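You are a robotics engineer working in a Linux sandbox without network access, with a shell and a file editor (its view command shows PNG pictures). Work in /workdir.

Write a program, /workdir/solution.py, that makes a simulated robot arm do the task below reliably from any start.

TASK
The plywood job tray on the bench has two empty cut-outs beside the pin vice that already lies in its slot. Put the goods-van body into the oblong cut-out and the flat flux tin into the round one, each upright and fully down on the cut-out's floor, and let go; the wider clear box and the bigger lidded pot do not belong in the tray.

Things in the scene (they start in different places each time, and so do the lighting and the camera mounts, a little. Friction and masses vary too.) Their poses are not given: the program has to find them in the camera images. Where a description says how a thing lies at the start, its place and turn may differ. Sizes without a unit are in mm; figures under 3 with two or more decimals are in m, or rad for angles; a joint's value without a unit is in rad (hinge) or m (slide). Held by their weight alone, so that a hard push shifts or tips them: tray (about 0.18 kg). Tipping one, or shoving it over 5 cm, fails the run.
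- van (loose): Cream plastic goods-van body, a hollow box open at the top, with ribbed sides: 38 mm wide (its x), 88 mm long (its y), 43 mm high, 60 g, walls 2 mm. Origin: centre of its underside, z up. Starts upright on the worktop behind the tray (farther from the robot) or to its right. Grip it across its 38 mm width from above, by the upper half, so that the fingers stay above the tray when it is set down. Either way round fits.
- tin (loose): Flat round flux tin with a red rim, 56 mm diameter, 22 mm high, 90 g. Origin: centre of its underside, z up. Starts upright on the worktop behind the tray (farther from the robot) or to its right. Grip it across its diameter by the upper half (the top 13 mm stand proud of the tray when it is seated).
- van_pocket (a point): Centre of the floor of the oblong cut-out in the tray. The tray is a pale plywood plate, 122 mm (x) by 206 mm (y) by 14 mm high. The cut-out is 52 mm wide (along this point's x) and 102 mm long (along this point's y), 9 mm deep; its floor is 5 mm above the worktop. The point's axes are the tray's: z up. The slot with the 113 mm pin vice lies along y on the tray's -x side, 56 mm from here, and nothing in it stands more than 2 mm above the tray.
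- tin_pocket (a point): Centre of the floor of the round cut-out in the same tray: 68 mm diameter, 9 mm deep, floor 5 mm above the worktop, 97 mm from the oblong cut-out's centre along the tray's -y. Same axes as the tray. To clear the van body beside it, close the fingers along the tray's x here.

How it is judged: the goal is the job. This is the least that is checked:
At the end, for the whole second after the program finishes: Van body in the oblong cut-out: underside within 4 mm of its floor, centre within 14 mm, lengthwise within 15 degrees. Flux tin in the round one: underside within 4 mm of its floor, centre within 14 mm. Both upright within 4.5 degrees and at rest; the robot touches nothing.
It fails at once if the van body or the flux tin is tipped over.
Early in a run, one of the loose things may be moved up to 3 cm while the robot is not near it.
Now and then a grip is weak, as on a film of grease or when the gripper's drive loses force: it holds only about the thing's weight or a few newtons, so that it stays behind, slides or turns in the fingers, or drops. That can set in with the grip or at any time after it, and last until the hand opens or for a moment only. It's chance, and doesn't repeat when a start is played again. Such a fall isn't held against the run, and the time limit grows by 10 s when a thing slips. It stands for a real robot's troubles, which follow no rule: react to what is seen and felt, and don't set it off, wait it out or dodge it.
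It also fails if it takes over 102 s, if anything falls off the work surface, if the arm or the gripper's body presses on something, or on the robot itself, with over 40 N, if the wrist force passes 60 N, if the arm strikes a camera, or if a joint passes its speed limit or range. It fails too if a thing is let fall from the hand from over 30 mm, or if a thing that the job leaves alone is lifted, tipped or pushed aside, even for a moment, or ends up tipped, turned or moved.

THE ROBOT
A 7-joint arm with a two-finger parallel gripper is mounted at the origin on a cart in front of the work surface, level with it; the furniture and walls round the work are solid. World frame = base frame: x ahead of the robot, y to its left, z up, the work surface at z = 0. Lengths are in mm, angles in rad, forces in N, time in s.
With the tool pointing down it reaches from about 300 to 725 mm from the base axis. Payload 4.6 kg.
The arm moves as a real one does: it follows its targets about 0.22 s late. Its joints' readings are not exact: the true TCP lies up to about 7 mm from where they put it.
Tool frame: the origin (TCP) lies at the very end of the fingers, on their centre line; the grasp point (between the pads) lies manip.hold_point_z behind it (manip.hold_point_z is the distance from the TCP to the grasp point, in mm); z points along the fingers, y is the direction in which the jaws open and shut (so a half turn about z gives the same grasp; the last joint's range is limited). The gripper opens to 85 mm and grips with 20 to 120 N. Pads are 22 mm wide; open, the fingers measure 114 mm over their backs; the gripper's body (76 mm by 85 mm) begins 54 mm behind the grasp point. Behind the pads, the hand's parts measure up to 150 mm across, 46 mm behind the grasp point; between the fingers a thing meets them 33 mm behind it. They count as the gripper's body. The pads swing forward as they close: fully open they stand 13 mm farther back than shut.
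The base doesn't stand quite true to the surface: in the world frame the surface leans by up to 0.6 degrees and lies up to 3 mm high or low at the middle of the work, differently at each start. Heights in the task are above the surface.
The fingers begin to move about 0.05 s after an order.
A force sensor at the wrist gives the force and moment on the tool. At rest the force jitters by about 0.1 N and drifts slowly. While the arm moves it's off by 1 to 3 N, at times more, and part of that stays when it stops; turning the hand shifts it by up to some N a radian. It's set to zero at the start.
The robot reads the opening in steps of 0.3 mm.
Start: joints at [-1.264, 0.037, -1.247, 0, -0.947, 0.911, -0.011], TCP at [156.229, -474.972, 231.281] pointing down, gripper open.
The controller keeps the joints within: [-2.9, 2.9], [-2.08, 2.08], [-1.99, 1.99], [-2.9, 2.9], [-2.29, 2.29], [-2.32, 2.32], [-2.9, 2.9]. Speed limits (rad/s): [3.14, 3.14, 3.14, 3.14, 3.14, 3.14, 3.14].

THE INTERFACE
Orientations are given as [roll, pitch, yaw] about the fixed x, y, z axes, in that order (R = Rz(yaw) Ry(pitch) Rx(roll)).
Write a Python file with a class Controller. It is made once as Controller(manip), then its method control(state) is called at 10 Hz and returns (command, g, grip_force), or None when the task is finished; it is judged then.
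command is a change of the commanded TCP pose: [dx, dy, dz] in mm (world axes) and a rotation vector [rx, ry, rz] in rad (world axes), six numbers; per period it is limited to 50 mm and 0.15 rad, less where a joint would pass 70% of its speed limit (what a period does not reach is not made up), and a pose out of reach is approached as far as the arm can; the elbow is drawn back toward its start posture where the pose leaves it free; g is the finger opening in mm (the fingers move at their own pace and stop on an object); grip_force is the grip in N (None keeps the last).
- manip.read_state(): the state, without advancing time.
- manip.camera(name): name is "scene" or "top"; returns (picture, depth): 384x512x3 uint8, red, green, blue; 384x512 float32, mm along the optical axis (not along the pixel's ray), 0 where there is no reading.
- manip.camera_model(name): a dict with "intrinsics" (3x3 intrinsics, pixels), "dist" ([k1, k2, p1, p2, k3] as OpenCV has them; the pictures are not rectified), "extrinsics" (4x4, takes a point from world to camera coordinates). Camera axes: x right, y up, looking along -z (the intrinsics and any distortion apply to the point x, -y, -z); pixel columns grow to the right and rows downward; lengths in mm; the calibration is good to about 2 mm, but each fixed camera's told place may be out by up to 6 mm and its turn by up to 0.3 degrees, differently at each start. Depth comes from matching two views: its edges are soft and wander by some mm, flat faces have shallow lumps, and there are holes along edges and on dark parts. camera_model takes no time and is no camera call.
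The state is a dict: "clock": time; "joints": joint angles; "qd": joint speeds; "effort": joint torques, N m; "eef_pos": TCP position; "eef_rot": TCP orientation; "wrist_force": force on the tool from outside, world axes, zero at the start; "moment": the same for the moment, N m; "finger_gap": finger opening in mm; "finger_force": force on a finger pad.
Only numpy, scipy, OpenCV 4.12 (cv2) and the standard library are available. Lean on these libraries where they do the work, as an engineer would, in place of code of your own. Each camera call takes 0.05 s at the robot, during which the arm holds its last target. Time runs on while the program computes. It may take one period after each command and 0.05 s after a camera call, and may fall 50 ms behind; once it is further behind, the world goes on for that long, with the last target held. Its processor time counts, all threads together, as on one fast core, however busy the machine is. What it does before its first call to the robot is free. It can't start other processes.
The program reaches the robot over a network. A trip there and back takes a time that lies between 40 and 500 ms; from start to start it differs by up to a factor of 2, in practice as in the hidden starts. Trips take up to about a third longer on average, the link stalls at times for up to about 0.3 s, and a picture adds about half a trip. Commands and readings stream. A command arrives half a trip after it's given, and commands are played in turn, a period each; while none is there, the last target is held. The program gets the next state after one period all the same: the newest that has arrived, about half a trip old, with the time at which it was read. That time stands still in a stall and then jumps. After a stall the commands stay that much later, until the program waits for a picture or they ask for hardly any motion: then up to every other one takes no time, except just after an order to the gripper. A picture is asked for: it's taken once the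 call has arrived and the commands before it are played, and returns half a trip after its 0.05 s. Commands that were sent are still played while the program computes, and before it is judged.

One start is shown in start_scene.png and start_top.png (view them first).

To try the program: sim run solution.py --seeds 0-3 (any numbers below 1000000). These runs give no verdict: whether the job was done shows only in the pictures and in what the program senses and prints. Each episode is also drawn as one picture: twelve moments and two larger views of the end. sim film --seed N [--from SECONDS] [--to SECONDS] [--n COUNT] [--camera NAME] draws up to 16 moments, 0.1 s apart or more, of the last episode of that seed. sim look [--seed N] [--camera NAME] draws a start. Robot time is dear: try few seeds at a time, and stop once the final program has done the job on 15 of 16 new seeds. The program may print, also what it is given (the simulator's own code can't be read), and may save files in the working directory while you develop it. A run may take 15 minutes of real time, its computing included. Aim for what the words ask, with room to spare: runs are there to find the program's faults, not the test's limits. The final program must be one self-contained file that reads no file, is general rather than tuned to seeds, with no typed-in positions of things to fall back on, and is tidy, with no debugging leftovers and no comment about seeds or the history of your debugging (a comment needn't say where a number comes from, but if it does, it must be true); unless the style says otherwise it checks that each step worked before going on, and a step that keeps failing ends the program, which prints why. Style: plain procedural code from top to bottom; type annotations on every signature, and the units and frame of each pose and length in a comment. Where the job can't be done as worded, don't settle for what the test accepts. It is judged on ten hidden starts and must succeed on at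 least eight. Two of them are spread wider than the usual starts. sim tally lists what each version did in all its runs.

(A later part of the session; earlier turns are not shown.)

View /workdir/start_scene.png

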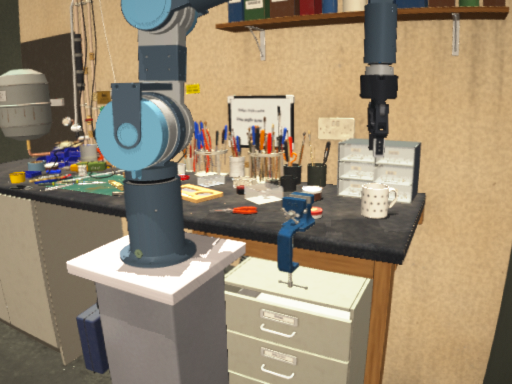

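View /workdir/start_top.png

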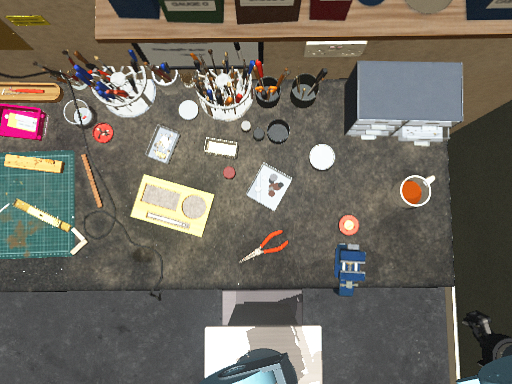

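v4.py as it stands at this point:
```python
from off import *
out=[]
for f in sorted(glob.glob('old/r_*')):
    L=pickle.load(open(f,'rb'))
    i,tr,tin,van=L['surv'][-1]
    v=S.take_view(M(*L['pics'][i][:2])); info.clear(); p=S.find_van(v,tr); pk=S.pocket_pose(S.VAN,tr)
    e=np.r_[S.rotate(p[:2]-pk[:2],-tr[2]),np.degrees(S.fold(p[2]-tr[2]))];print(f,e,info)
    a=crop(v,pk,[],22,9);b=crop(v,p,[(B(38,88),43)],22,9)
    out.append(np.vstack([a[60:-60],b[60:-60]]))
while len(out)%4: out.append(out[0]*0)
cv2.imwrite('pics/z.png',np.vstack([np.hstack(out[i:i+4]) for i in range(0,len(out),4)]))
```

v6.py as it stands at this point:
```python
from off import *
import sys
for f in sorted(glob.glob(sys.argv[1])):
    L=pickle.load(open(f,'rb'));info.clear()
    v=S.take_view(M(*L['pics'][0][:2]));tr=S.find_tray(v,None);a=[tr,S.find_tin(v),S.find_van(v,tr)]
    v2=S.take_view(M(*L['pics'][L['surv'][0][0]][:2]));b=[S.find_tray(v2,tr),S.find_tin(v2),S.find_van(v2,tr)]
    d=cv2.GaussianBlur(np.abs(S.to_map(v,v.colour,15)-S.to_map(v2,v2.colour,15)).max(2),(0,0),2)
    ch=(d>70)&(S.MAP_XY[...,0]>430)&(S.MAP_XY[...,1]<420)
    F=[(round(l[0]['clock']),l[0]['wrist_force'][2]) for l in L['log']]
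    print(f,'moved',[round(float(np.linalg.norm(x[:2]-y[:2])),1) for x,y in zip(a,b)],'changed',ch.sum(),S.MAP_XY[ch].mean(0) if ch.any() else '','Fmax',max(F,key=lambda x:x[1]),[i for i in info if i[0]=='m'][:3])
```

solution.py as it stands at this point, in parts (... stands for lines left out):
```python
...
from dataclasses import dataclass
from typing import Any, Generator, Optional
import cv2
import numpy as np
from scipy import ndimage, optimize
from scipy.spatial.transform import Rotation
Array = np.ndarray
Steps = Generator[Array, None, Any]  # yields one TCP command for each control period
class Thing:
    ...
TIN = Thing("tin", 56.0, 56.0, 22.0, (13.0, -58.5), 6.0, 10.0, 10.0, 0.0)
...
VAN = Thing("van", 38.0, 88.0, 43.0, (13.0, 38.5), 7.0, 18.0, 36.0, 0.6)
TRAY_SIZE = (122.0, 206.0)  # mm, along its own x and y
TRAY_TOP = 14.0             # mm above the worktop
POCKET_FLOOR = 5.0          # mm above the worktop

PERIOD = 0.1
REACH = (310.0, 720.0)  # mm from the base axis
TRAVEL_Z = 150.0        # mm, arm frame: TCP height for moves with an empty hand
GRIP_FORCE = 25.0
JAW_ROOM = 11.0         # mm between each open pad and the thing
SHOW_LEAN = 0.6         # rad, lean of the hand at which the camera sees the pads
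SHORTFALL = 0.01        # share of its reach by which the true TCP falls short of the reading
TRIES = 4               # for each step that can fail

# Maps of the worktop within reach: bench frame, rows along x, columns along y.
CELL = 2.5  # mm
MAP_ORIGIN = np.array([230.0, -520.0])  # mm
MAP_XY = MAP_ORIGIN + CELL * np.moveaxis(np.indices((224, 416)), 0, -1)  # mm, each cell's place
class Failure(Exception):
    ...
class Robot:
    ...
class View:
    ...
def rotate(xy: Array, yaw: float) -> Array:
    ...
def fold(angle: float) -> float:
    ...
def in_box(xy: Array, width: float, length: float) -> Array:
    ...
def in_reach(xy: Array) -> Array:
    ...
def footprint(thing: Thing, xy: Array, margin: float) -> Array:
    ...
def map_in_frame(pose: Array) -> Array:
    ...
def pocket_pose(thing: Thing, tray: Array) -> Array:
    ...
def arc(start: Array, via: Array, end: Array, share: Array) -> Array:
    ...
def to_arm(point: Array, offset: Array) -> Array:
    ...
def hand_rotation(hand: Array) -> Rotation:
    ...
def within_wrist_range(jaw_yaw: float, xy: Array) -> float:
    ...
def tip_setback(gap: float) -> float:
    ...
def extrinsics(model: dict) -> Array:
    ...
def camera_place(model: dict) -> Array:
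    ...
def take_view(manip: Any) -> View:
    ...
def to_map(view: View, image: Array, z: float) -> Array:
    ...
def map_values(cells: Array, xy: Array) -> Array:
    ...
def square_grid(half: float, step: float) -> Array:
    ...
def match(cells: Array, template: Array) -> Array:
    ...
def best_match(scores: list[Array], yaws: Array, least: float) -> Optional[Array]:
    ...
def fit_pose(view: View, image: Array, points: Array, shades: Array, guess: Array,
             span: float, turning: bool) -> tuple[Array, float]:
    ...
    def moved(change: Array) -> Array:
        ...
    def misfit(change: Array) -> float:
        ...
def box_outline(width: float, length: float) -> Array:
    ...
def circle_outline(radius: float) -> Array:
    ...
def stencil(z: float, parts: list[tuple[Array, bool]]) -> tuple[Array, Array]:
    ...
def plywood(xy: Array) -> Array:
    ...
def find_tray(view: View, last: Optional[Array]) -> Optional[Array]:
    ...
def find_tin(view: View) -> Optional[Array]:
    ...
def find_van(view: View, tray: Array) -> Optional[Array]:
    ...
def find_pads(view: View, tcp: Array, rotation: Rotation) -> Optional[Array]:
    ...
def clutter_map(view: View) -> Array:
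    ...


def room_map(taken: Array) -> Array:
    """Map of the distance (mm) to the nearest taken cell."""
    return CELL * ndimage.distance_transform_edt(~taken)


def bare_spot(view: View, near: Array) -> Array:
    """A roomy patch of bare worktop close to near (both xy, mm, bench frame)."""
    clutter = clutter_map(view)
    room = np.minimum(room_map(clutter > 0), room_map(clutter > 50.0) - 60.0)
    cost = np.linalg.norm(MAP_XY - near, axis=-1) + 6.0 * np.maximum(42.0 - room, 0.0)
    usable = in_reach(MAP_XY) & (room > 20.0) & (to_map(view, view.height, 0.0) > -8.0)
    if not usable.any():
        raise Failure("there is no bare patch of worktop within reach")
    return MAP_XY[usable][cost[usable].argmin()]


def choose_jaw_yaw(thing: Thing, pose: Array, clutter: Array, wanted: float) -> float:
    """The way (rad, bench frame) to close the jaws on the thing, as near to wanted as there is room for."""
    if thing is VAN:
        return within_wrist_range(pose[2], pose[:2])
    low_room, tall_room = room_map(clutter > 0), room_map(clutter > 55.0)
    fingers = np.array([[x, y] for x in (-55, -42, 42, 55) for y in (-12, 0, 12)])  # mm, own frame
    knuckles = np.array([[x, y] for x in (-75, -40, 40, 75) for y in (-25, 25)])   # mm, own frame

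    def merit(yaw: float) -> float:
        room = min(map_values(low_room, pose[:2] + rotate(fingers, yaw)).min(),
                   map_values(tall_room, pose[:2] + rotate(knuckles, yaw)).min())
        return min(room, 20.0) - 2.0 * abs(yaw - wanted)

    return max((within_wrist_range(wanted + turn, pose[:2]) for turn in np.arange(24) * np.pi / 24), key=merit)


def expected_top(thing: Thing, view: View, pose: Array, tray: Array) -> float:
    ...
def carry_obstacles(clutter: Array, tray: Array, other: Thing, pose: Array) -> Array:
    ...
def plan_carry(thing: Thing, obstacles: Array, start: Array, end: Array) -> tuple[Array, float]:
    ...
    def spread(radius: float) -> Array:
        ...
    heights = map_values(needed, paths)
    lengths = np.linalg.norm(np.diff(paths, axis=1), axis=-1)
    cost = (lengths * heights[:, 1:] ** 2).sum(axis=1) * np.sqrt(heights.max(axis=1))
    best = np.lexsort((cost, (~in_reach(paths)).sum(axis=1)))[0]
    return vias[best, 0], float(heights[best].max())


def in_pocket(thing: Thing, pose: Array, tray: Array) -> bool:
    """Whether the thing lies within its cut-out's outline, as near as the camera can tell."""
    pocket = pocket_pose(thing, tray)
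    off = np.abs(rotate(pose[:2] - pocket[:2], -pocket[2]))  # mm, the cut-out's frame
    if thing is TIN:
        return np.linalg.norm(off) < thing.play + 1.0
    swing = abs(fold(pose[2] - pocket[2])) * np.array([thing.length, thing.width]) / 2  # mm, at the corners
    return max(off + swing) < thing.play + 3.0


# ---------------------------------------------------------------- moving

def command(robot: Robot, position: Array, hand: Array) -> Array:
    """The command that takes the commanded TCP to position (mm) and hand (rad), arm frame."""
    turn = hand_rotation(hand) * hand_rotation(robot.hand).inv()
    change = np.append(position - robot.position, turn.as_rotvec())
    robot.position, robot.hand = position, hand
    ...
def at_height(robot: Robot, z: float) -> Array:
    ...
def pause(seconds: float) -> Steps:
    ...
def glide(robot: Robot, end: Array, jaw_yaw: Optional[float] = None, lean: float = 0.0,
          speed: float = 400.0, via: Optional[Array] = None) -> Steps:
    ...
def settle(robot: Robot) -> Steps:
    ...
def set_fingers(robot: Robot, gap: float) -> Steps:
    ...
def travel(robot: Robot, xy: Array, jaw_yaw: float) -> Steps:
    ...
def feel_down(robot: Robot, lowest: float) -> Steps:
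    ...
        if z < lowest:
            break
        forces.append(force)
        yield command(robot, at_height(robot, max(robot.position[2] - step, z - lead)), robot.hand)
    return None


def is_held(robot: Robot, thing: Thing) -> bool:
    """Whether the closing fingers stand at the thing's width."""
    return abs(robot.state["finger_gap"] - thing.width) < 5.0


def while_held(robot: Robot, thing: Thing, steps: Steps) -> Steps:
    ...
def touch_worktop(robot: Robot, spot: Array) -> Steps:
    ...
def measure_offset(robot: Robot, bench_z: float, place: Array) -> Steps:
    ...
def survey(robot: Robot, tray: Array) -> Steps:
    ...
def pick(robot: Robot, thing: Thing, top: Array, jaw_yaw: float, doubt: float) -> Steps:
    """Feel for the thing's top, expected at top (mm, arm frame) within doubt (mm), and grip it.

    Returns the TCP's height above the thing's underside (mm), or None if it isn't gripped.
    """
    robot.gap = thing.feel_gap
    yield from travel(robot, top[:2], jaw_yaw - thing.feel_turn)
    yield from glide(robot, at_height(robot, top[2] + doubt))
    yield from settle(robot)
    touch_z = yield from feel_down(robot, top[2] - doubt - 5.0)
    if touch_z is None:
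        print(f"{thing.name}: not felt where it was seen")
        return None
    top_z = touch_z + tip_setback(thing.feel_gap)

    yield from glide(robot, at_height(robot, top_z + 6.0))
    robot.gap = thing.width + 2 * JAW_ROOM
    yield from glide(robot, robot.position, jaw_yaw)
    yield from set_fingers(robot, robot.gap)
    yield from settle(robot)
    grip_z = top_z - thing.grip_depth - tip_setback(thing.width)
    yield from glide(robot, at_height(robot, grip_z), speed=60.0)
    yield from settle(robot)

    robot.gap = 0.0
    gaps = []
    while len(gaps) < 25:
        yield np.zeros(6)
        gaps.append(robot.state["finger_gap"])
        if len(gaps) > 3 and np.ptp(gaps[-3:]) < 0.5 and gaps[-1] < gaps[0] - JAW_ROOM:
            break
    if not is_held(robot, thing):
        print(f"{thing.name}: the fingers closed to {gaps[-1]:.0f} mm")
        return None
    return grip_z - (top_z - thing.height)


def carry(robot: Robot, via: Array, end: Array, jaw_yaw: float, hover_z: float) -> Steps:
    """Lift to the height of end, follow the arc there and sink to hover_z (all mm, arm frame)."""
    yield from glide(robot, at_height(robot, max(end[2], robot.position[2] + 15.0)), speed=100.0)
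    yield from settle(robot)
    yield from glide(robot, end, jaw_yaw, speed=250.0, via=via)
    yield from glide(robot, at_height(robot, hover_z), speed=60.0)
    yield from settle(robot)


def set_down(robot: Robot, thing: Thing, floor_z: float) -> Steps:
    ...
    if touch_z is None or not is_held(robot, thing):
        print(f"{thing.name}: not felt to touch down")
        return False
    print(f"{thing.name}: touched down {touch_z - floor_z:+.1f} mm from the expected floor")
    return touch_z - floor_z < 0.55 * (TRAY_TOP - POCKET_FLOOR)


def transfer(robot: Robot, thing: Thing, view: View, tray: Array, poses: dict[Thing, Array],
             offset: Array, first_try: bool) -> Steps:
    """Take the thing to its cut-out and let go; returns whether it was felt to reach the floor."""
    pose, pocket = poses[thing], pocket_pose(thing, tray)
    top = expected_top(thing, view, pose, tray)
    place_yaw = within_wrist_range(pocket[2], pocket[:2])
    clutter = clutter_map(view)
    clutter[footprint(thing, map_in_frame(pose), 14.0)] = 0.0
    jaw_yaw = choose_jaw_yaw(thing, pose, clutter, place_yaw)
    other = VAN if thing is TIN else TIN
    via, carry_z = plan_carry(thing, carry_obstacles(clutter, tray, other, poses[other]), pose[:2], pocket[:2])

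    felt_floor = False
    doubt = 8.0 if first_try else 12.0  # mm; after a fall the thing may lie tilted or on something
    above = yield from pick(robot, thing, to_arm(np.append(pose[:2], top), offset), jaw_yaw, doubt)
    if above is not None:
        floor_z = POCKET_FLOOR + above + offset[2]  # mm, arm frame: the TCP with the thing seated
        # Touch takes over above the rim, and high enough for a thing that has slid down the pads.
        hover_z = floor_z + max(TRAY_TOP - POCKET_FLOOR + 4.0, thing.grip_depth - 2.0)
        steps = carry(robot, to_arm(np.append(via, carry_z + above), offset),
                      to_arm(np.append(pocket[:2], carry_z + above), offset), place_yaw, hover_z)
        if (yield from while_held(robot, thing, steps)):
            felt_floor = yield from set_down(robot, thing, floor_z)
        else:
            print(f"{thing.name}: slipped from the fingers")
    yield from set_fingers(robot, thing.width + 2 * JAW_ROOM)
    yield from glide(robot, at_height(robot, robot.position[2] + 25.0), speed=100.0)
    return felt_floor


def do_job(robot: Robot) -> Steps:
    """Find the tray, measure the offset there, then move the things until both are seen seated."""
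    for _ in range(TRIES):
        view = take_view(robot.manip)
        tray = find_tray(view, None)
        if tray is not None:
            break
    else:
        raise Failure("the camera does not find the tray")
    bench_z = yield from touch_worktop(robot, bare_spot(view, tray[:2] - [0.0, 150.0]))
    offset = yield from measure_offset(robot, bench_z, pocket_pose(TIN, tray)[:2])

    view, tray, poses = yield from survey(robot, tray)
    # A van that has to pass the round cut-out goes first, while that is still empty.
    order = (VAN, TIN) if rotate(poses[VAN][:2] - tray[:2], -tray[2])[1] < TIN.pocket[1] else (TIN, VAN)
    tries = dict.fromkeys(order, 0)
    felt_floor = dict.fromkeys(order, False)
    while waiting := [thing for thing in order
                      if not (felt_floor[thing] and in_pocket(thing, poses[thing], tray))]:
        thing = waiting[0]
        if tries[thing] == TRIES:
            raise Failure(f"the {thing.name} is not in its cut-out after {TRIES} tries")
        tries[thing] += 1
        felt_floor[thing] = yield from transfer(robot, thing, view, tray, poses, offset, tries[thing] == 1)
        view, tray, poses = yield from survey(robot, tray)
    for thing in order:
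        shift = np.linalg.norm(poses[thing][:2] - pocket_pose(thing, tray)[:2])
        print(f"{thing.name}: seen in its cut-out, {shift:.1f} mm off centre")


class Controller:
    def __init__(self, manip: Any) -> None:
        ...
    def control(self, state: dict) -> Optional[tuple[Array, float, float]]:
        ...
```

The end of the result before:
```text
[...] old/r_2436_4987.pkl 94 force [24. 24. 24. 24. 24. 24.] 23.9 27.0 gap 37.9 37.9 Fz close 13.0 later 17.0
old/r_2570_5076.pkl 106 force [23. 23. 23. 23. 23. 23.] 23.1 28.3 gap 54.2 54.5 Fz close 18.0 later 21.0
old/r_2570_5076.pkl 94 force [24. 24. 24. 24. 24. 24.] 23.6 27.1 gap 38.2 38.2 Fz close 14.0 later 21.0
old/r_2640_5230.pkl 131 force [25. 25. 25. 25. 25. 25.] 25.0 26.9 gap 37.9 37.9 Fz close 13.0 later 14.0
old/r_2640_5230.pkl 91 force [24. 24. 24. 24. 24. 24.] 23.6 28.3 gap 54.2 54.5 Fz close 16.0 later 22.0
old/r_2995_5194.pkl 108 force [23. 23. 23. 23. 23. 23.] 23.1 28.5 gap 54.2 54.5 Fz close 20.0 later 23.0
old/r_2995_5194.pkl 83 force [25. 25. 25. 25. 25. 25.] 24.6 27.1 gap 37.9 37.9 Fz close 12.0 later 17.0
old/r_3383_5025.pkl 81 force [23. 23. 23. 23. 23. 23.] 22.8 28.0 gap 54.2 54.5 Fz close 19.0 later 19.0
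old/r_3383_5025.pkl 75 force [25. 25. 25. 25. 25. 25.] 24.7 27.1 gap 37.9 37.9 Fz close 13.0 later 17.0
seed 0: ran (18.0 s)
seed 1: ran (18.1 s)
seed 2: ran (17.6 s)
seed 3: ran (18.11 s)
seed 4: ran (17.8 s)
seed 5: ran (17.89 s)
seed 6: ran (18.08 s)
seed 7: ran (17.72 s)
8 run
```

```bash
cd /workdir; python3 - <<'E'
s=open('solution.py').read()
s+='''
def do_job(robot):
    def look():
        v=take_view(robot.manip); tr=find_tray(v,look.tr); look.tr=tr if tr is not None else look.tr
        return [tr,find_tin(v),find_van(v,look.tr)]
    look.tr=None
    a=look(); p0=robot.position; end=np.array([440.,40,150]); via=(p0+end)/2; via[:2]*=max(1,420/np.linalg.norm(via[:2]))
    for sh in np.linspace(0.1,1,10):
        yield from glide(robot,arc(p0,via,end,sh)); yield from pause(0.3)
        b=look()
        for n,x,y in zip(('tray','tin','van'),a,b):
            if y is not None and np.linalg.norm(x[:2]-y[:2])>6:
                print(n,'moved',(y-x).round(2),'by t=%.1f'%robot.state['clock'],'share',round(sh,1),'dist',round(np.linalg.norm(robot.position[:2]-x[:2]))); return
'''
open('ex3.py','w').write(s)
E
sim run ex3.py --seeds 0-5 | grep -v -e peaks -e drawn
```

```text
seed 0: ran (6.69 s, 1.52 s of it while the program computed)
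  printed:
    van moved [ 9.120e+00  1.319e+01 -1.000e-02] by t=4.7 share 0.3 dist 775
seed 1: ran (6.99 s, 1.52 s of it while the program computed)
  printed:
    van moved [-9.030e+00 -1.846e+01 -1.000e-02] by t=4.9 share 0.3 dist 710
seed 2: ran (3.73 s, 0.84 s of it while the program computed)
  printed:
    tray moved [ 9.61 27.49 -0.  ] by t=1.6 share 0.1 dist 692
seed 3: ran (7.6 s, 1.76 s of it while the program computed)
  printed:
    van moved [-2.058e+01  1.700e-01 -1.000e-02] by t=5.3 share 0.3 dist 678
seed 4: ran (7.36 s, 1.72 s of it while the program computed)
  printed:
    van moved [-9.53 15.69  0.  ] by t=5.2 share 0.3 dist 359
seed 5: ran (5.4 s, 1.21 s of it while the program computed)
  printed:
    tray moved [ 1.878e+01 -1.387e+01  1.000e-02] by t=3.3 share 0.2 dist 576
6 run
```

```bash
cd /workdir; python3 - <<'E'
s=open('solution.py').read()
def R(a,b,n=1):
    global s
    assert s.count(a)==n,(a,s.count(a)); s=s.replace(a,b)
R("JAW_ROOM = 11.0 ","JAW_ROOM = 12.0 ")
a=s.index("def bare_spot");b=s.index("def choose_jaw_yaw")
s=s[:a]+'''def bare_spot(view: View, tray: Array) -> Array:
    """A patch of bare worktop (xy, mm, bench frame) right of the tray, with room for the tray to shift."""
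    clutter = clutter_map(view)
    room = np.min([room_map(clutter > 0), room_map(clutter > 50.0) - 60.0,
                   room_map(in_box(map_in_frame(tray), *TRAY_SIZE)) - 25.0], axis=0)
    cost = np.linalg.norm(MAP_XY - tray[:2] + [0.0, 150.0], axis=-1) + 6.0 * np.maximum(36.0 - room, 0.0)
    usable = in_reach(MAP_XY) & (room > 26.0) & (to_map(view, view.height, 0.0) > -8.0)
    if not usable.any():
        raise Failure("there is no bare patch of worktop within reach")
    return MAP_XY[usable][cost[usable].argmin()]


'''+s[b:]
R("bare_spot(view, tray[:2] - [0.0, 150.0])","bare_spot(view, tray)")
R('''def is_held(''','''def close_fingers(robot: Robot) -> Steps:
    """Close the fingers and wait until they have stopped."""
    robot.gap = 0.0
    gaps = [robot.state["finger_gap"]]
    for _ in range(25):
        yield np.zeros(6)
        gaps.append(robot.state["finger_gap"])
        if gaps[-1] < gaps[0] - JAW_ROOM and np.ptp(gaps[-3:]) < 0.5:
            return


def is_empty(robot: Robot) -> bool:
    """Whether the fingers have shut on nothing."""
    return robot.state["finger_gap"] < 1.2


def is_held(''')
a=s.index("    yield from glide(robot, at_height(robot, top_z + 6.0))");b=s.index("def carry(")
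s=s[:a]+'''    open_gap = thing.width + 2 * JAW_ROOM
    yield from glide(robot, at_height(robot, top_z + 5.0))
    robot.gap = open_gap
    yield from glide(robot, robot.position, jaw_yaw)
    yield from set_fingers(robot, open_gap)
    level_z = top_z - tip_setback(open_gap)  # the TCP with the open fingertips level with the top
    yield from glide(robot, at_height(robot, level_z + 1.5), speed=60.0)
    yield from settle(robot)
    if (yield from feel_down(robot, level_z - 1.0)) is not None:
        print(f"{thing.name}: an open finger came down on something")
        return None
    grip_z = top_z - thing.grip_depth - tip_setback(thing.width)
    yield from glide(robot, at_height(robot, grip_z), speed=60.0)
    yield from settle(robot)

    for _ in range(TRIES):
        yield from close_fingers(robot)
        if not is_held(robot, thing):
            print(f"{thing.name}: the fingers closed to {robot.state['finger_gap']:.0f} mm")
            return None
        if robot.state["finger_force"] > 0.6 * GRIP_FORCE:
            return grip_z - (top_z - thing.height)
        print(f"{thing.name}: the grip is only {robot.state['finger_force']:.0f} N")
        yield from set_fingers(robot, open_gap)
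    return None


'''+s[b:]
R('''            print(f"{thing.name}: slipped from the fingers")
    yield from set_fingers(robot, thing.width + 2 * JAW_ROOM)
    yield from glide(robot, at_height(robot, robot.position[2] + 25.0), speed=100.0)
''','''            print(f"{thing.name}: slipped in the fingers")
            yield from pause(1.0)
            if not is_empty(robot):  # it hangs by an edge: put it down before letting go
                yield from feel_down(robot, offset[2])
    yield from let_go(robot)
''')
R('''def transfer(''','''def let_go(robot: Robot) -> Steps:
    """Open the fingers if anything may be between them, and draw them up clear."""
    if not is_empty(robot):
        yield from set_fingers(robot, min(robot.state["finger_gap"] + 2 * JAW_ROOM, 84.0))
    yield from glide(robot, at_height(robot, robot.position[2] + 25.0), speed=100.0)


def transfer(''')
open('solution.py','w').write(s)
E
python3 mkdev.py; sim run dev.py --seeds 5-10 | grep -v drawn
```

```text
seed 5: ran (70.11 s, 1.55 s of it while the program computed)
  peaks (forces smoothed over 0.04 s; joint_speed as a share of its limit): {'wrist_N': 21.88, 'joint_speed': 0.38}
  printed:
      t5.4 feel 5.0s at [432.5  -5. ] from 14.0 to 1.7
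    t12.1 offset at [432.5  -5. ] [ 0.8 -1.3  1.7]
    t15.3 survey tray [437.4 147.2] tin [  25.6 -410.4] van [169.4  57.6 -15.8]
      carry z 53
      t20.7 feel 4.2s at [ 591.5 -304. ] from 31.7 to 22.3
      t26.9 feel 1.6s at [ 591.5 -304. ] from 12.5 to None
      t35.5 feel 4.9s at [469.2  93. ] from 27.5 to 15.6
    tin: touched down +1.1 mm from the expected floor
    t43.9 survey tray [437.4 147.2] tin [ 0.2 -1. ] van [169.5  57.6 -15.7]
      carry z 36
      t47.4 feel 3.1s at [599.  284.9] from 52.7 to 46.4
      t52.3 feel 1.6s at [599.  284.9] from 43.3 to None
      t58.6 feel 6.2s at [446.2 188.2] from 46.4 to 31.6
    van: touched down +1.2 mm from the expected floor
    t68.0 survey tray [437.4 147.2] tin [ 0.3 -1. ] van [-1.3  0.8 -1.2]
    tin: seen in its cut-out, 1.0 mm off centre
    van: seen in its cut-out, 1.5 mm off centre
    /workdir/data/r_2570_5076.pkl q [-1.3 -0.3 -1.8 -0.5 -1.1  0.5 -2.2] [ 1.   0.7 -0.9  0.  -0.6  1.1 -0. ]
seed 6: ran (67.52 s, 1.43 s of it while the program computed)
  peaks (forces smoothed over 0.04 s; joint_speed as a share of its limit): {'wrist_N': 30.28, 'joint_speed': 0.37}
  printed:
      t5.3 feel 3.4s at [422.5  12.5] from 14.0 to 5.7
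    t10.4 offset at [422.5  12.5] [-0.8  1.6  5.7]
    t13.4 survey tray [407.6 177.9] tin [222.6  -2.4] van [-128.  -524.7  -29.2]
      carry z 55
      t18.3 feel 3.8s at [ 426.7 -323. ] from 56.7 to 46.7
      t23.8 feel 1.4s at [ 426.7 -323. ] from 43.7 to None
      t33.4 feel 5.5s at [413.4 222.3] from 50.4 to 34.7
    van: touched down +0.4 mm from the expected floor
    t42.0 survey tray [407.6 178. ] tin [222.6  -2.2] van [-3.9  2.5  0.7]
      carry z 36
      t46.1 feel 3.4s at [656.6 183.9] from 35.7 to 27.6
      t51.4 feel 1.4s at [656.6 183.9] from 17.8 to None
      t57.4 feel 4.7s at [438.9 127.7] from 31.4 to 18.6
    tin: touched down +0.2 mm from the expected floor
    t65.5 survey tray [407.6 177.9] tin [-0.4  0.3] van [-3.9  2.5  0.5]
    van: seen in its cut-out, 4.7 mm off centre
    tin: seen in its cut-out, 0.5 mm off centre
    /workdir/data/r_-327_4982.pkl q [-1.3 -0.4 -1.9 -0.5 -1.1  0.5 -2. ] [ 1.   0.7 -0.8  0.  -0.6  1.1 -0. ]
seed 7: ran (63.03 s, 1.56 s of it while the program computed)
  peaks (forces smoothed over 0.04 s; joint_speed as a share of its limit): {'wrist_N': 19.84, 'joint_speed': 0.36}
  printed:
      t5.4 feel 4.3s at [440.  15.] from 14.0 to 3.9
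    t11.4 offset at [440.  15.] [-2.  -0.4  3.9]
    t14.4 survey tray [443.8 180.5] tin [103.6 218. ] van [183.5  45.   46.7]
      carry z 36
      t18.1 feel 2.3s at [588.3 321.9] from 33.9 to 30.2
      t22.4 feel 1.6s at [588.3 321.9] from 20.4 to None
    tin: the grip is only 14 N
      t29.8 feel 3.8s at [449.6 121.4] from 29.7 to 21.2
    tin: touched down +4.6 mm from the expected floor
    t37.1 survey tray [443.8 180.5] tin [-0.8 -1.3] van [183.5  44.8  46.6]
      carry z 36
      t41.1 feel 2.9s at [655.6 233.2] from 54.9 to 49.3
      t45.8 feel 1.6s at [655.6 233.2] from 46.3 to None
      t52.1 feel 5.5s at [465.4 218.2] from 48.6 to 34.9
    van: touched down +2.3 mm from the expected floor
    t60.9 survey tray [443.8 180.5] tin [-0.7 -1.3] van [-1.   0.9 -1.2]
    tin: seen in its cut-out, 1.5 mm off centre
    van: seen in its cut-out, 1.3 mm off centre
    /workdir/data/r_268_4958.pkl q [-1.3 -0.3 -1.8 -0.5 -1.1  0.5 -1.9] [ 1.   0.7 -0.7  0.  -0.6  1.1 -0. ]
seed 8: ran (69.62 s, 1.64 s of it while the program computed)
  peaks (forces smoothed over 0.04 s; joint_speed as a share of its limit): {'wrist_N': 25.71, 'joint_speed': 0.36}
  printed:
      t5.5 feel 4.6s at [445.   42.5] from 14.0 to 2.7
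    t11.8 offset at [445.   42.5] [0.5 0.  2.7]
    t14.7 survey tray [449.8 206.7] tin [213.2  32.1] van [164.9 123.2 -11.6]
      carry z 36
      t19.0 feel 3.5s at [679.4 159. ] from 32.7 to 25.1
      t24.4 feel 1.6s at [679.4 159. ] from 15.3 to None
    tin: the grip is only 3 N
      t31.9 feel 5.2s at [461.8 148.7] from 28.5 to 15.3
    tin: touched down -0.2 mm from the expected floor
    t40.6 survey tray [449.7 206.8] tin [-0.2 -1.3] van [165.  123.1 -11.7]
      carry z 36
      t44.5 feel 4.1s at [650.2 353. ] from 53.7 to 44.4
      t50.3 feel 1.6s at [650.2 353. ] from 41.4 to None
      t58.0 feel 6.2s at [471.8 246.3] from 47.5 to 31.0
    van: touched down -0.4 mm from the expected floor
    t67.5 survey tray [449.8 206.7] tin [-0.2 -1.2] van [-1.9  0.4  0.5]
    tin: seen in its cut-out, 1.2 mm off centre
    van: seen in its cut-out, 1.9 mm off centre
    /workdir/data/r_2245_5111.pkl q [-1.3 -0.3 -1.8 -0.5 -1.1  0.5 -1.5] [ 1.1  0.9 -0.5  0.  -0.5  1.3 -0. ]
seed 9: ran (73.48 s, 1.62 s of it while the program computed)
  peaks (forces smoothed over 0.04 s; joint_speed as a share of its limit): {'wrist_N': 25.36, 'joint_speed': 0.36}
  printed:
      t5.5 feel 5.0s at [445.  20.] from 14.0 to 2.4
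    t12.2 offset at [445.  20.] [-7.4 -2.9  2.4]
    t15.3 survey tray [440.3 185.4] tin [  71.8 -382.9] van [130.3 125.6   8.4]
      carry z 55
      t20.6 feel 3.5s at [ 594.4 -241.7] from 32.4 to 25.3
      t26.1 feel 1.6s at [ 594.4 -241.7] from 15.5 to None
      t34.9 feel 5.5s at [459.9 128.1] from 28.2 to 15.1
    tin: touched down -0.1 mm from the expected floor
    t43.9 survey tray [440.3 185.4] tin [0.1 0.6] van [130.3 125.5   8.3]
      carry z 56
      t47.5 feel 4.8s at [553.2 371.3] from 53.4 to 42.7
      t54.1 feel 1.6s at [553.2 371.3] from 39.7 to None
      t61.3 feel 6.9s at [443.9 224.8] from 47.2 to 30.2
    van: touched down -1.0 mm from the expected floor
    t71.4 survey tray [440.3 185.4] tin [0.  0.9] van [-3.2  1.3  2.7]
    tin: seen in its cut-out, 0.9 mm off centre
    van: seen in its cut-out, 3.4 mm off centre
    /workdir/data/r_2961_5104.pkl q [-1.3 -0.3 -1.8 -0.5 -1.1  0.5 -2.3] [ 1.   0.6 -0.9  0.  -0.6  1.  -0. ]
seed 10: ran (65.35 s, 1.76 s of it while the program computed)
  peaks (forces smoothed over 0.04 s; joint_speed as a share of its limit): {'wrist_N': 24.55, 'joint_speed': 0.36}
  printed:
      t5.4 feel 3.9s at [452.5  45. ] from 14.0 to 4.9
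    t11.0 offset at [452.5  45. ] [-1.  -3.6  4.9]
    t14.0 survey tray [458.5 211.5] tin [143.2 196.1] van [166.4 -19.4  39.3]
      carry z 36
      t18.0 feel 3.3s at [645.7 312.4] from 34.9 to 28.0
      t23.2 feel 1.6s at [645.7 312.4] from 18.1 to None
      t29.4 feel 5.0s at [462.4 149.5] from 30.6 to 18.2
    tin: touched down +0.5 mm from the expected floor
    t37.9 survey tray [458.6 211.5] tin [-0.8 -0.1] van [166.4 -19.5  39.3]
      carry z 36
      t42.0 feel 4.1s at [643.3 190.5] from 55.9 to 46.4
      t47.8 feel 1.5s at [643.3 190.5] from 43.4 to None
      t54.0 feel 5.9s at [483.2 245.2] from 49.6 to 34.2
    van: touched down +0.6 mm from the expected floor
    t63.2 survey tray [458.5 211.5] tin [-0.7 -0.1] van [-0.2  2.6 -1.1]
    tin: seen in its cut-out, 0.7 mm off centre
    van: seen in its cut-out, 2.6 mm off centre
    /workdir/data/r_1266_5015.pkl q [-1.3 -0.3 -1.8 -0.5 -1.1  0.5 -1.8] [ 1.1  0.8 -0.6  0.  -0.5  1.2 -0. ]
6 run
```

```bash
cd /workdir; sed -i "s#old/r_\*#data/r_*#" v4.py; python3 v4.py; python3 v6.py 'data/r_*'; python3 - <<'E'
import pickle,numpy as np
np.set_printoptions(precision=1,suppress=True)
L=pickle.load(open('/workdir/data/r_268_4958.pkl','rb'))
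for s,p,g in L['log']:
    if 19.9<s['clock']<20.8 or 24.5<s['clock']<27.5 or 33<s['clock']<34.6: print('%.2f'%s['clock'],s['eef_pos'],g,'%.1f %.1f'%(s['finger_gap'],s['finger_force']),s['wrist_force'],s['moment'].round(2)*1000)
E
ls -t pics | head -7
```

View /workdir/pics/z.png

```text
data/r_-327_4982.pkl [-3.93  2.54  0.54] ['m0.73/0.50', 'f0.71 d[-4.4 -0.1]']
data/r_1266_5015.pkl [-0.15  2.56 -1.05] ['m0.75/0.53', 'f0.81 d[-2.7 -1.1]']
data/r_2245_5111.pkl [-1.9   0.37  0.47] ['m0.77/0.53', 'f0.68 d[-5.2 -0.8]']
data/r_2570_5076.pkl [-1.31  0.75 -1.21] ['m0.76/0.47', 'f0.69 d[-3.  -1.9]']
data/r_268_4958.pkl [-0.97  0.87 -1.17] ['m0.79/0.48', 'f0.73 d[-3.  -2.6]']
data/r_2961_5104.pkl [-3.16  1.29  2.68] ['m0.74/0.52', 'f0.67 d[-4.  -1.3]']
data/r_-327_4982.pkl moved [0.0, 0.1, 20.3] changed 336 [ 451.01 -309.65] Fmax (26, np.float64(37.360107010708575)) ['m0.86/0.42', 'm0.90/0.39', 'm0.79/0.47']
data/r_1266_5015.pkl moved [0.2, 17.0, 0.3] changed 387 [649.85 309.17] Fmax (9, np.float64(23.915160063799096)) ['m0.83/0.44', 'm0.92/0.42', 'm0.77/0.50']
data/r_2245_5111.pkl moved [0.0, 0.1, 17.1] changed 583 [634.65 348.78] Fmax (10, np.float64(25.030250839348227)) ['m0.78/0.40', 'm0.91/0.41', 'm0.77/0.49']
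data/r_2570_5076.pkl moved [23.4, 0.0, 0.1] changed 890 [478.6  147.85] Fmax (11, np.float64(21.534214714141548)) ['m0.76/0.38', 'm0.91/0.40', 'm0.78/0.47']
data/r_268_4958.pkl moved [0.1, 24.0, 0.2] changed 567 [573.37 316.22] Fmax (10, np.float64(19.550718933279455)) ['m0.76/0.41', 'm0.88/0.41', 'm0.78/0.48']
data/r_2961_5104.pkl moved [0.1, 0.1, 24.2] changed 396 [560.39 360.99] Fmax (11, np.float64(24.67639445321382)) ['m0.90/0.45', 'm0.90/0.40', 'm0.79/0.54']
19.91 [588.5 321.7  30.9] 10.0 9.9 0.0 [-3.  -1.1  0. ] [-20.  60.  40.]
20.01 [588.4 321.7  30.6] 10.0 9.9 0.0 [-3.2 -1.2  0. ] [-10.  60.  40.]
20.11 [588.4 321.7  30.3] 10.0 9.9 0.2 [-2.9 -1.   0.4] [-0. 50. 40.]
20.21 [588.5 321.7  30.2] 10.0 9.9 2.0 [-3.8 -1.5  4.3] [-90. 190.  40.]
20.31 [588.6 321.7  30.2] 10.0 9.9 4.0 [-4.3 -1.7  8.1] [-120.  300.   40.]
20.41 [588.7 321.8  30.1] 10.0 9.9 5.6 [-5.1 -2.2 11.1] [-210.  380.   40.]
20.51 [588.7 321.8  30.1] 10.0 9.9 6.8 [-5.2 -2.1 13.7] [-210.  410.   40.]
20.61 [588.7 321.8  30.2] 80.0 9.9 5.5 [-3.4 -0.5 11. ] [ 70. 100.  60.]
20.71 [588.6 321.8  30.2] 80.0 9.9 3.3 [-2.5 -0.2  6.7] [ 200. -160.   50.]
24.51 [588.1 321.5  16.2] 0.0 80.1 0.0 [-3.2 -1.1 -0. ] [-20.  70.  50.]
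24.61 [588.2 321.5  16. ] 0.0 80.1 0.0 [-3.1 -1.3  0.1] [-30.  60.  50.]
24.71 [588.3 321.6  16. ] 0.0 74.2 0.0 [-3.2 -1.2  0. ] [-10.  60.  50.]
24.81 [588.3 321.6  16. ] 0.0 60.3 0.0 [-2.9 -1.  -0. ] [-20.  60.  40.]
24.91 [588.4 321.7  16.2] 0.0 54.5 23.5 [-5.7 -2.5 15.4] [-310.  540.   40.]
25.01 [588.4 321.7  16.2] 0.0 54.5 23.5 [-5.4 -2.4 15.3] [-320.  540.   40.]
25.11 [588.4 321.6  16. ] 80.0 54.7 14.2 [-3.  -1.3 -0.8] [-0. 70. 50.]
25.21 [588.4 321.6  16. ] 80.0 55.3 3.9 [-3.1 -1.  -0.2] [-10.  60.  40.]
25.31 [588.4 321.6  16. ] 80.0 55.3 3.8 [-3.3 -1.   0. ] [-10.  80.  50.]
25.41 [588.4 321.6  15.9] 80.0 61.1 0.0 [-3.1 -1.2  0.3] [-0. 60. 50.]
25.51 [588.4 321.6  15.9] 80.0 75.0 0.0 [-3.1 -1.   0.1] [-0. 70. 50.]
25.61 [588.4 321.6  15.9] 0.0 80.1 0.0 [-2.9 -1.2  0.4] [-20.  60.  40.]
25.71 [588.4 321.6  15.9] 0.0 80.1 0.0 [-3.1 -1.1  0.3] [-20.  70.  40.]
25.81 [588.4 321.7  15.9] 0.0 80.1 0.0 [-3.2 -1.   0. ] [-10.  70.  50.]
25.91 [588.3 321.6  15.9] 0.0 74.2 0.0 [-3.1 -1.2  0.1] [-10.  70.  40.]
26.01 [588.2 321.6  15.8] 0.0 60.3 0.0 [-3.  -1.1 -0. ] [-20.  60.  40.]
26.11 [588.4 321.7  16.1] 0.0 54.5 24.7 [-3.9 -1.7  8.7] [-170.  350.   40.]
26.21 [588.4 321.7  16.1] 0.0 54.5 24.7 [-4.2 -1.7  8.8] [-180.  340.   30.]
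26.31 [588.4 321.7  16.1] 0.0 54.5 24.7 [-4.  -1.7  8.7] [-180.  360.   40.]
26.41 [588.4 321.7  16.1] 0.0 54.5 24.7 [-4.3 -1.7  8.8] [-180.  350.   30.]
26.51 [588.4 321.7  16. ] 0.0 54.2 27.8 [-2.5 -0.9 -0.6] [ 0.  0. 40.]
26.61 [588.3 321.7  16. ] 0.0 55.0 10.8 [-3.1 -1.1  0.7] [-30.  30.  40.]
26.71 [588.2 321.6  16.3] 0.0 55.0 8.2 [-3.2 -1.  -1.1] [-0. 30. 40.]
26.81 [588.  321.5  20.3] 0.0 53.9 28.3 [-3.9 -0.6 -1.3] [-10.  70.  40.]
26.91 [588.2 321.6  27.4] 0.0 53.9 26.7 [-2.9 -0.8 -1.1] [-10.  60.  40.]
27.01 [588.5 321.7  35.5] 0.0 53.9 26.7 [-2.8 -1.2 -1.2] [-10.  60.  40.]
27.11 [588.6 321.8  42. ] 0.0 53.9 26.7 [-3.1 -1.4 -0.7] [ 0. 60. 30.]
27.21 [588.6 321.8  45.4] 0.0 53.9 26.7 [-2.6 -1.2 -0.9] [-0. 60. 50.]
27.31 [588.4 321.7  46.8] 0.0 53.9 26.7 [-2.9 -1.1 -1.3] [-10.  70.  50.]
27.41 [588.3 321.6  47.3] 0.0 53.9 26.7 [-2.9 -1.2 -0.9] [-20.  50.  40.]
33.01 [449.7 121.2  22.2] 0.0 53.9 26.7 [-3.  -0.7 -0.8] [-10.  60.  40.]
33.11 [449.7 121.2  22. ] 0.0 53.9 26.7 [-2.8 -0.7 -0.9] [-10.  70.  50.]
33.21 [449.7 121.2  21.6] 0.0 53.9 26.7 [-3.2 -0.7 -0.8] [-10.  60.  40.]
33.31 [449.7 121.2  21.3] 0.0 53.9 26.7 [-2.8 -0.9 -0.9] [-0. 60. 30.]
33.41 [449.7 121.3  21.2] 0.0 53.9 27.2 [-4.1 -1.2  4.8] [-80. 320.  30.]
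33.51 [449.8 121.3  21.1] 0.0 53.9 27.6 [-5.1 -1.5 10. ] [-160.  550.   40.]
33.61 [449.9 121.3  21.1] 0.0 53.9 28.0 [-6.2 -1.8 14.5] [-220.  770.   40.]
33.71 [450.  121.3  21.1] 0.0 53.9 28.2 [-6.7 -1.8 16.4] [-230.  870.   50.]
33.81 [450.1 121.3  21.1] 77.934 53.9 27.9 [-5.6 -1.7 11.2] [-180.  630.   40.]
33.91 [450.1 121.3  21.2] 77.934 53.9 27.5 [-4.6 -1.2  6.9] [-110.  470.   30.]
34.01 [450.1 121.3  21.2] 77.934 53.9 27.5 [-4.1 -1.2  6.5] [-90. 350.  40.]
34.11 [450.1 121.3  21.2] 77.934 59.8 0.0 [-3.3 -0.7  0.1] [-10.  80.  40.]
34.21 [449.9 121.3  21.2] 77.934 74.0 0.0 [-3.  -1.   0.1] [-20.  70.  50.]
34.31 [449.8 121.3  21.4] 77.934 78.0 0.0 [-2.9 -0.8  0. ] [-20.  70.  30.]
34.41 [449.7 121.2  21.5] 77.934 78.0 0.0 [-3.  -0.9 -0. ] [-10.  60.  40.]
34.51 [449.7 121.2  21.6] 77.934 78.0 0.0 [-2.9 -0.7  0.2] [-10.  60.  30.]
z.png
film_38_10.png
film_38_9.png
film_38_8.png
film_38_7.png
film_38_6.png
film_38_5.png
```

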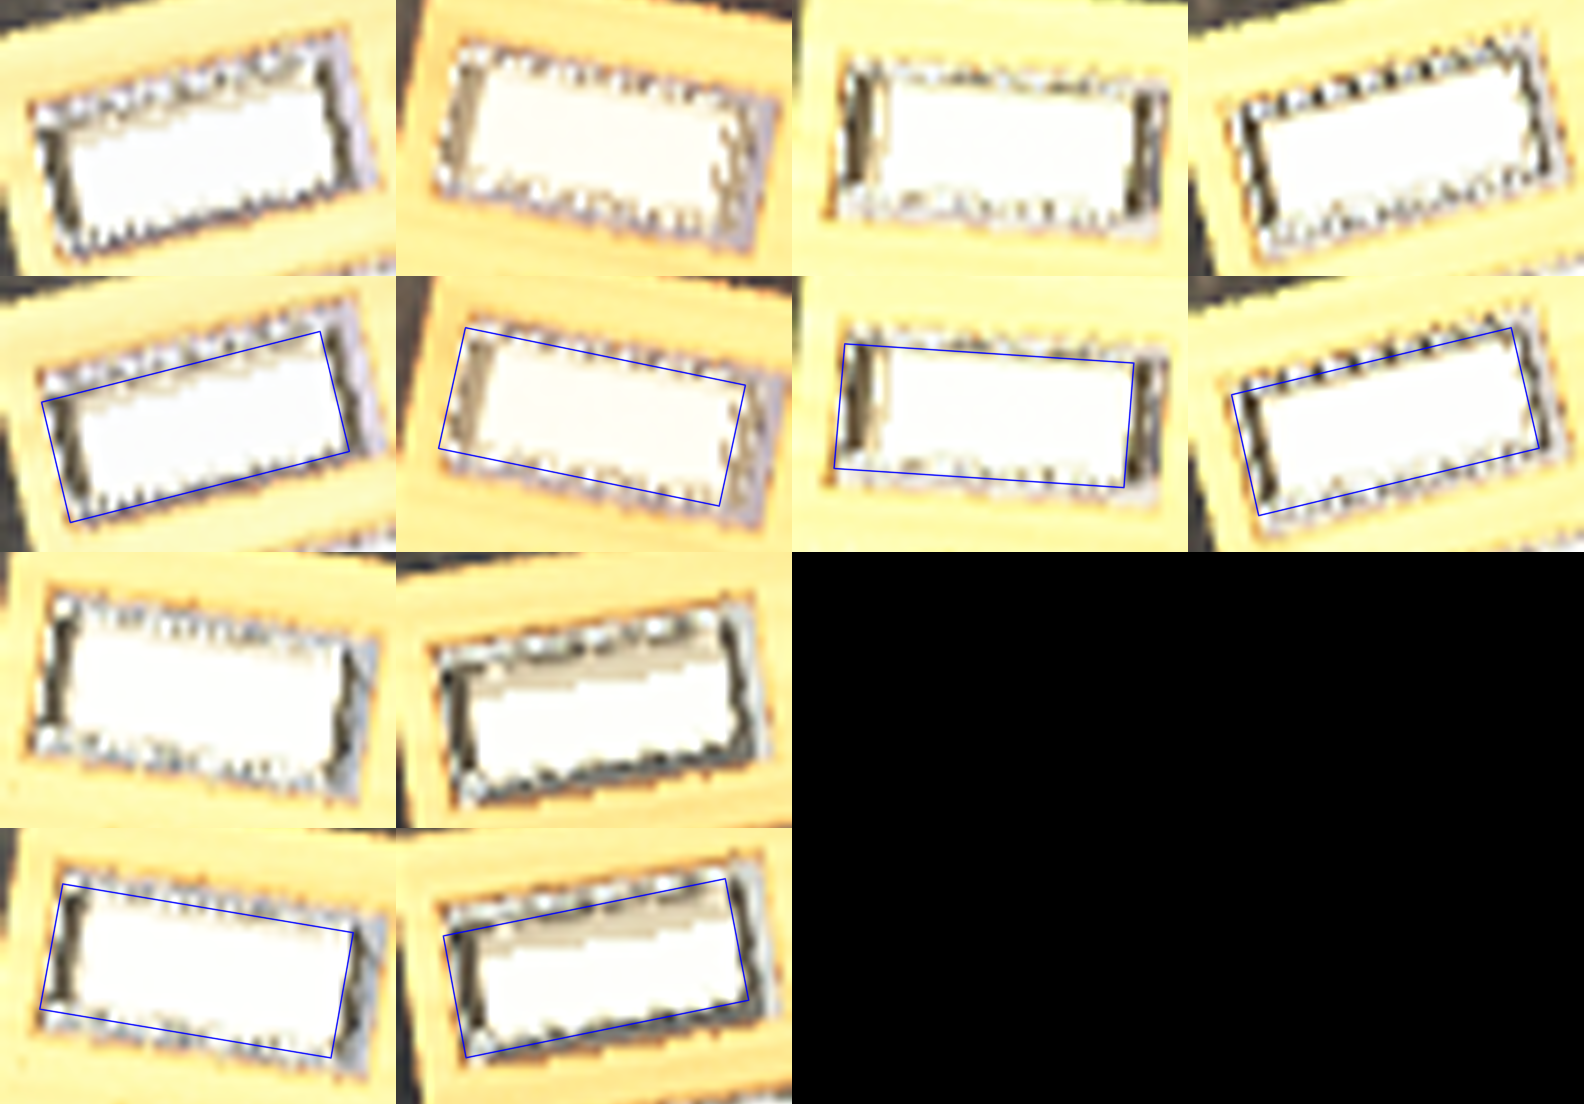

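```bash
cd /workdir; python3 - <<'E'
s=open('solution.py').read()
a=s.index("def in_pocket");b=s.index("# ---------------------------------------------------------------- moving")
s=s[:a]+'''def in_pocket(thing: Thing, pose: Array, tray: Array) -> bool:
    """Whether the thing lies within its cut-out's outline, as near as the camera can tell."""
    pocket = pocket_pose(thing, tray)
    off = rotate(pose[:2] - pocket[:2], -pocket[2])  # mm, the cut-out's frame
    if thing is TIN:
        return np.linalg.norm(off) < thing.play + 1.0
    # Shadows on the van's floor shift its fitted pose by some mm.
    return np.abs(off).max() < thing.play + 2.0 and abs(fold(pose[2] - pocket[2])) < 0.17


'''+s[b:]
open('solution.py','w').write(s)
E
python3 mkdev.py; mv -b data/r_* old/
for k in "a VAN 11,0 0" "b TIN 0,-10 0" "c VAN 45,10 0.4" "d TIN 45,-10 0"; do set -- $k; cp dev.py inj_$1.py; cat >> inj_$1.py <<E
_tr,_ca=transfer,carry
_bad=[False]
def transfer(r,th,v,t,p,o,first):
    _bad[0]=first and th is $2
    return (yield from _tr(r,th,v,t,p,o,first))
def carry(r,via,end,yaw,hz):
    if _bad[0]: end=end+np.append(rotate(np.array([$3.]),yaw),0); yaw+=$4
    yield from _ca(r,via,end,yaw,hz)
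E
done
(sim run inj_a.py --seeds 10; sim run inj_b.py --seeds 10; sim run inj_c.py --seeds 11; sim run inj_d.py --seeds 12) | grep -v -e carry -e None
```

```text
seed 10: stopped at 112.01 s: out of time (112.01 s, 1.98 s of it while the program computed)
  peaks (forces smoothed over 0.04 s; joint_speed as a share of its limit): {'wrist_N': 24.46, 'joint_speed': 0.38}
  printed:
      t5.4 feel 3.9s at [452.5  45. ] from 14.0 to 4.9
    t11.0 offset at [452.5  45. ] [-1.  -3.6  4.9]
    t14.0 survey tray [458.5 211.5] tin [143.4 196.1] van [166.4 -19.4  39.3]
      t17.9 feel 3.3s at [646.  312.4] from 34.9 to 28.0
      t29.3 feel 5.1s at [462.4 149.5] from 30.6 to 17.7
    tin: touched down +0.0 mm from the expected floor
    t37.9 survey tray [458.5 211.5] tin [-0.9 -0.2] van [166.4 -19.4  39.3]
      t41.9 feel 4.1s at [643.3 190.5] from 55.9 to 46.4
    van: the grip is only 5 N
      t54.9 feel 3.1s at [493.9 242.9] from 49.6 to 42.9
    van: touched down +9.3 mm from the expected floor
    t61.3 survey tray [458.5 211.5] tin [-0.9 -0.2] van [2.4 2.8 1.3]
      t64.6 feel 4.0s at [486.2 247.5] from 69.4 to 59.9
      t75.2 feel 3.3s at [483.2 245.2] from 49.6 to 42.2
    van: touched down +8.6 mm from the expected floor
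    t81.8 survey tray [458.6 211.6] tin [-0.8 -0.2] van [ 1.8 -0.6  0.8]
      t85.1 feel 4.2s at [484.9 244.3] from 69.4 to 59.2
    /workdir/data/r_1266_5015.pkl q [-1.3 -0.3 -1.8 -0.5 -1.1  0.5 -1.8] [ 1.1  0.8 -0.6  0.  -0.5  1.2 -0. ]
    /workdir/data/r_1266_5015.pkl q [-1.3 -0.3 -1.8 -0.5 -1.1  0.5 -1.8] [ 1.1  0.8 -0.6  0.  -0.5  1.2 -0. ]
      t95.9 feel 1.9s at [483.3 245.3] from 49.6 to 46.5
    van: touched down +12.9 mm from the expected floor
    /workdir/data/r_1266_5015.pkl q [-1.3 -0.3 -1.8 -0.5 -1.1  0.5 -1.8] [ 1.1  0.8 -0.6  0.  -0.5  1.2 -0. ]
    t101.1 survey tray [458.5 211.5] tin [-0.8 -0.2] van [-0.6  0.1 -1.6]
    /workdir/data/r_1266_5015.pkl q [-1.3 -0.3 -1.8 -0.5 -1.1  0.5 -1.8] [ 1.1  0.8 -0.6  0.  -0.5  1.2 -0. ]
    /workdir/data/r_1266_5015.pkl q [-1.3 -0.3 -1.8 -0.5 -1.1  0.5 -1.8] [ 1.1  0.8 -0.6  0.  -0.5  1.2 -0. ]
    /workdir/data/r_1266_5015.pkl q [-1.3 -0.3 -1.8 -0.5 -1.1  0.5 -1.8] [ 1.1  0.8 -0.6  0.  -0.5  1.2 -0. ]
    /workdir/data/r_1266_5015.pkl q [-1.3 -0.3 -1.8 -0.5 -1.1  0.5 -1.8] [ 1.1  0.8 -0.6  0.  -0.5  1.2 -0. ]
    /workdir/data/r_1266_5015.pkl q [-1.3 -0.3 -1.8 -0.5 -1.1  0.5 -1.8] [ 1.1  0.8 -0.6  0.  -0.5  1.2 -0. ]
      t104.5 feel 6.6s at [482.7 245.5] from 69.4 to 51.8
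seed 10 drawn, picture: /workdir/pics/film_39_10.png
1 run
seed 10: stopped at 102.01 s: out of time (102.01 s, 2.46 s of it while the program computed)
  peaks (forces smoothed over 0.04 s; joint_speed as a share of its limit): {'wrist_N': 24.41, 'joint_speed': 0.36}
  printed:
      t5.5 feel 3.9s at [452.5  45. ] from 14.0 to 4.9
    t11.2 offset at [452.5  45. ] [-1.  -3.5  4.9]
    t14.2 survey tray [458.6 211.5] tin [143.4 196.1] van [166.4 -19.4  39.2]
      t18.2 feel 3.3s at [645.9 312.5] from 34.9 to 27.9
      t29.7 feel 2.2s at [460.3 139.8] from 30.6 to 26.8
    tin: touched down +9.1 mm from the expected floor
    t35.4 survey tray [458.5 211.5] tin [-0.7 -5.9] van [166.3 -19.4  39.2]
      t39.0 feel 4.6s at [460.5 143.9] from 49.2 to 37.8
      t50.2 feel 3.2s at [462.4 149.6] from 30.6 to 23.6
    tin: touched down +5.9 mm from the expected floor
    t56.9 survey tray [458.5 211.5] tin [-1.2 -1.8] van [166.4 -19.4  39.2]
      t60.5 feel 6.2s at [460.8 148. ] from 48.4 to 32.1
      t73.4 feel 5.0s at [462.4 149.6] from 30.6 to 18.2
    tin: touched down +0.5 mm from the expected floor
    t81.9 survey tray [458.5 211.5] tin [-0.7  0. ] van [166.6 -19.3  38.9]
      t86.2 feel 4.1s at [643.4 190.6] from 55.9 to 46.4
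    /workdir/data/r_1266_5015.pkl q [-1.3 -0.3 -1.8 -0.5 -1.1  0.5 -1.8] [ 1.1  0.8 -0.6  0.  -0.5  1.2 -0. ]
    /workdir/data/r_1266_5015.pkl q [-1.3 -0.3 -1.8 -0.5 -1.1  0.5 -1.8] [ 1.1  0.8 -0.6  0.  -0.5  1.2 -0. ]
    /workdir/data/r_1266_5015.pkl q [-1.3 -0.3 -1.8 -0.5 -1.1  0.5 -1.8] [ 1.1  0.8 -0.6  0.  -0.5  1.2 -0. ]
seed 10 drawn, picture: /workdir/pics/film_40_10.png
1 run
seed 11: ran (89.84 s, 2.05 s of it while the program computed)
  peaks (forces smoothed over 0.04 s; joint_speed as a share of its limit): {'wrist_N': 25.65, 'joint_speed': 0.38}
  printed:
      t5.5 feel 6.2s at [412.5  17.5] from 14.0 to -0.5
    t13.4 offset at [412.5  17.5] [ 7.9  1.1 -0.5]
    t16.6 survey tray [414.7 183.4] tin [ 137.  -248.5] van [138.2  85.1   4.3]
      t21.4 feel 3.3s at [ 526.7 -144. ] from 29.5 to 23.1
      t34.6 feel 5.6s at [430.3 125.9] from 25.3 to 12.4
    tin: touched down +0.1 mm from the expected floor
    t43.6 survey tray [414.7 183.4] tin [-0.3 -0.8] van [138.2  85.1   4.3]
      t47.6 feel 4.2s at [597.5 285.1] from 50.5 to 42.0
    van: slipped in the fingers
    t61.5 survey tray [414.7 183.4] tin [-0.3 -0.7] van [136.7  85.5   3.5]
      t65.3 feel 5.5s at [596.1 285.6] from 54.5 to 42.0
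      t79.1 feel 5.4s at [446.  222.6] from 44.2 to 32.0
    van: touched down +3.8 mm from the expected floor
    t87.7 survey tray [414.7 183.4] tin [-0.2 -0.8] van [-3.1  0.5 -2.8]
    tin: seen in its cut-out, 0.8 mm off centre
    van: seen in its cut-out, 3.1 mm off centre
    /workdir/data/r_1552_5191.pkl q [-1.3 -0.3 -1.9 -0.5 -1.1  0.4 -2.1] [ 1.1  0.6 -0.9  0.  -0.6  1.  -0. ]
seed 11 drawn, picture: /workdir/pics/film_41_11.png
1 run
seed 12: ran (82.13 s, 1.93 s of it while the program computed)
  peaks (forces smoothed over 0.04 s; joint_speed as a share of its limit): {'wrist_N': 22.17, 'joint_speed': 0.56}
  printed:
      t5.5 feel 3.9s at [437.5  52.5] from 14.0 to 3.4
    t11.1 offset at [437.5  52.5] [-0.6 -4.9  3.4]
    t14.0 survey tray [458.6 227.1] tin [94.5 15.5] van [122.2  47.9   6.4]
      t17.6 feel 2.9s at [564.6 167.2] from 33.4 to 26.3
      t28.2 feel 1.9s at [511.3 148.4] from 29.2 to 25.7
    tin: touched down +9.5 mm from the expected floor
    t33.6 survey tray [458.5 227.1] tin [46.1 -8.2] van [122.1  48.3   6.5]
      t37.2 feel 3.1s at [512.7 149.7] from 47.2 to 39.5
      t46.8 feel 4.6s at [467.7 164.2] from 29.2 to 16.1
    tin: touched down -0.1 mm from the expected floor
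    t54.8 survey tray [458.6 227.2] tin [-0.5 -0.9] van [122.2  47.4   6.6]
      t58.5 feel 3.4s at [609.4 292.8] from 54.4 to 45.9
    van: the grip is only 9 N
      t70.7 feel 6.1s at [480.7 261.4] from 48.1 to 31.3
    van: touched down -0.8 mm from the expected floor
    t80.1 survey tray [458.6 227.2] tin [-0.5 -0.9] van [-1.4  1.5 -0.5]
    tin: seen in its cut-out, 1.1 mm off centre
    van: seen in its cut-out, 2.1 mm off centre
    /workdir/data/r_62_5074.pkl q [-1.3 -0.3 -1.8 -0.5 -1.1  0.5 -2.5] [ 1.1  0.7 -0.8  0.  -0.6  1.1 -0. ]
seed 12 drawn, picture: /workdir/pics/film_42_12.png
1 run
```

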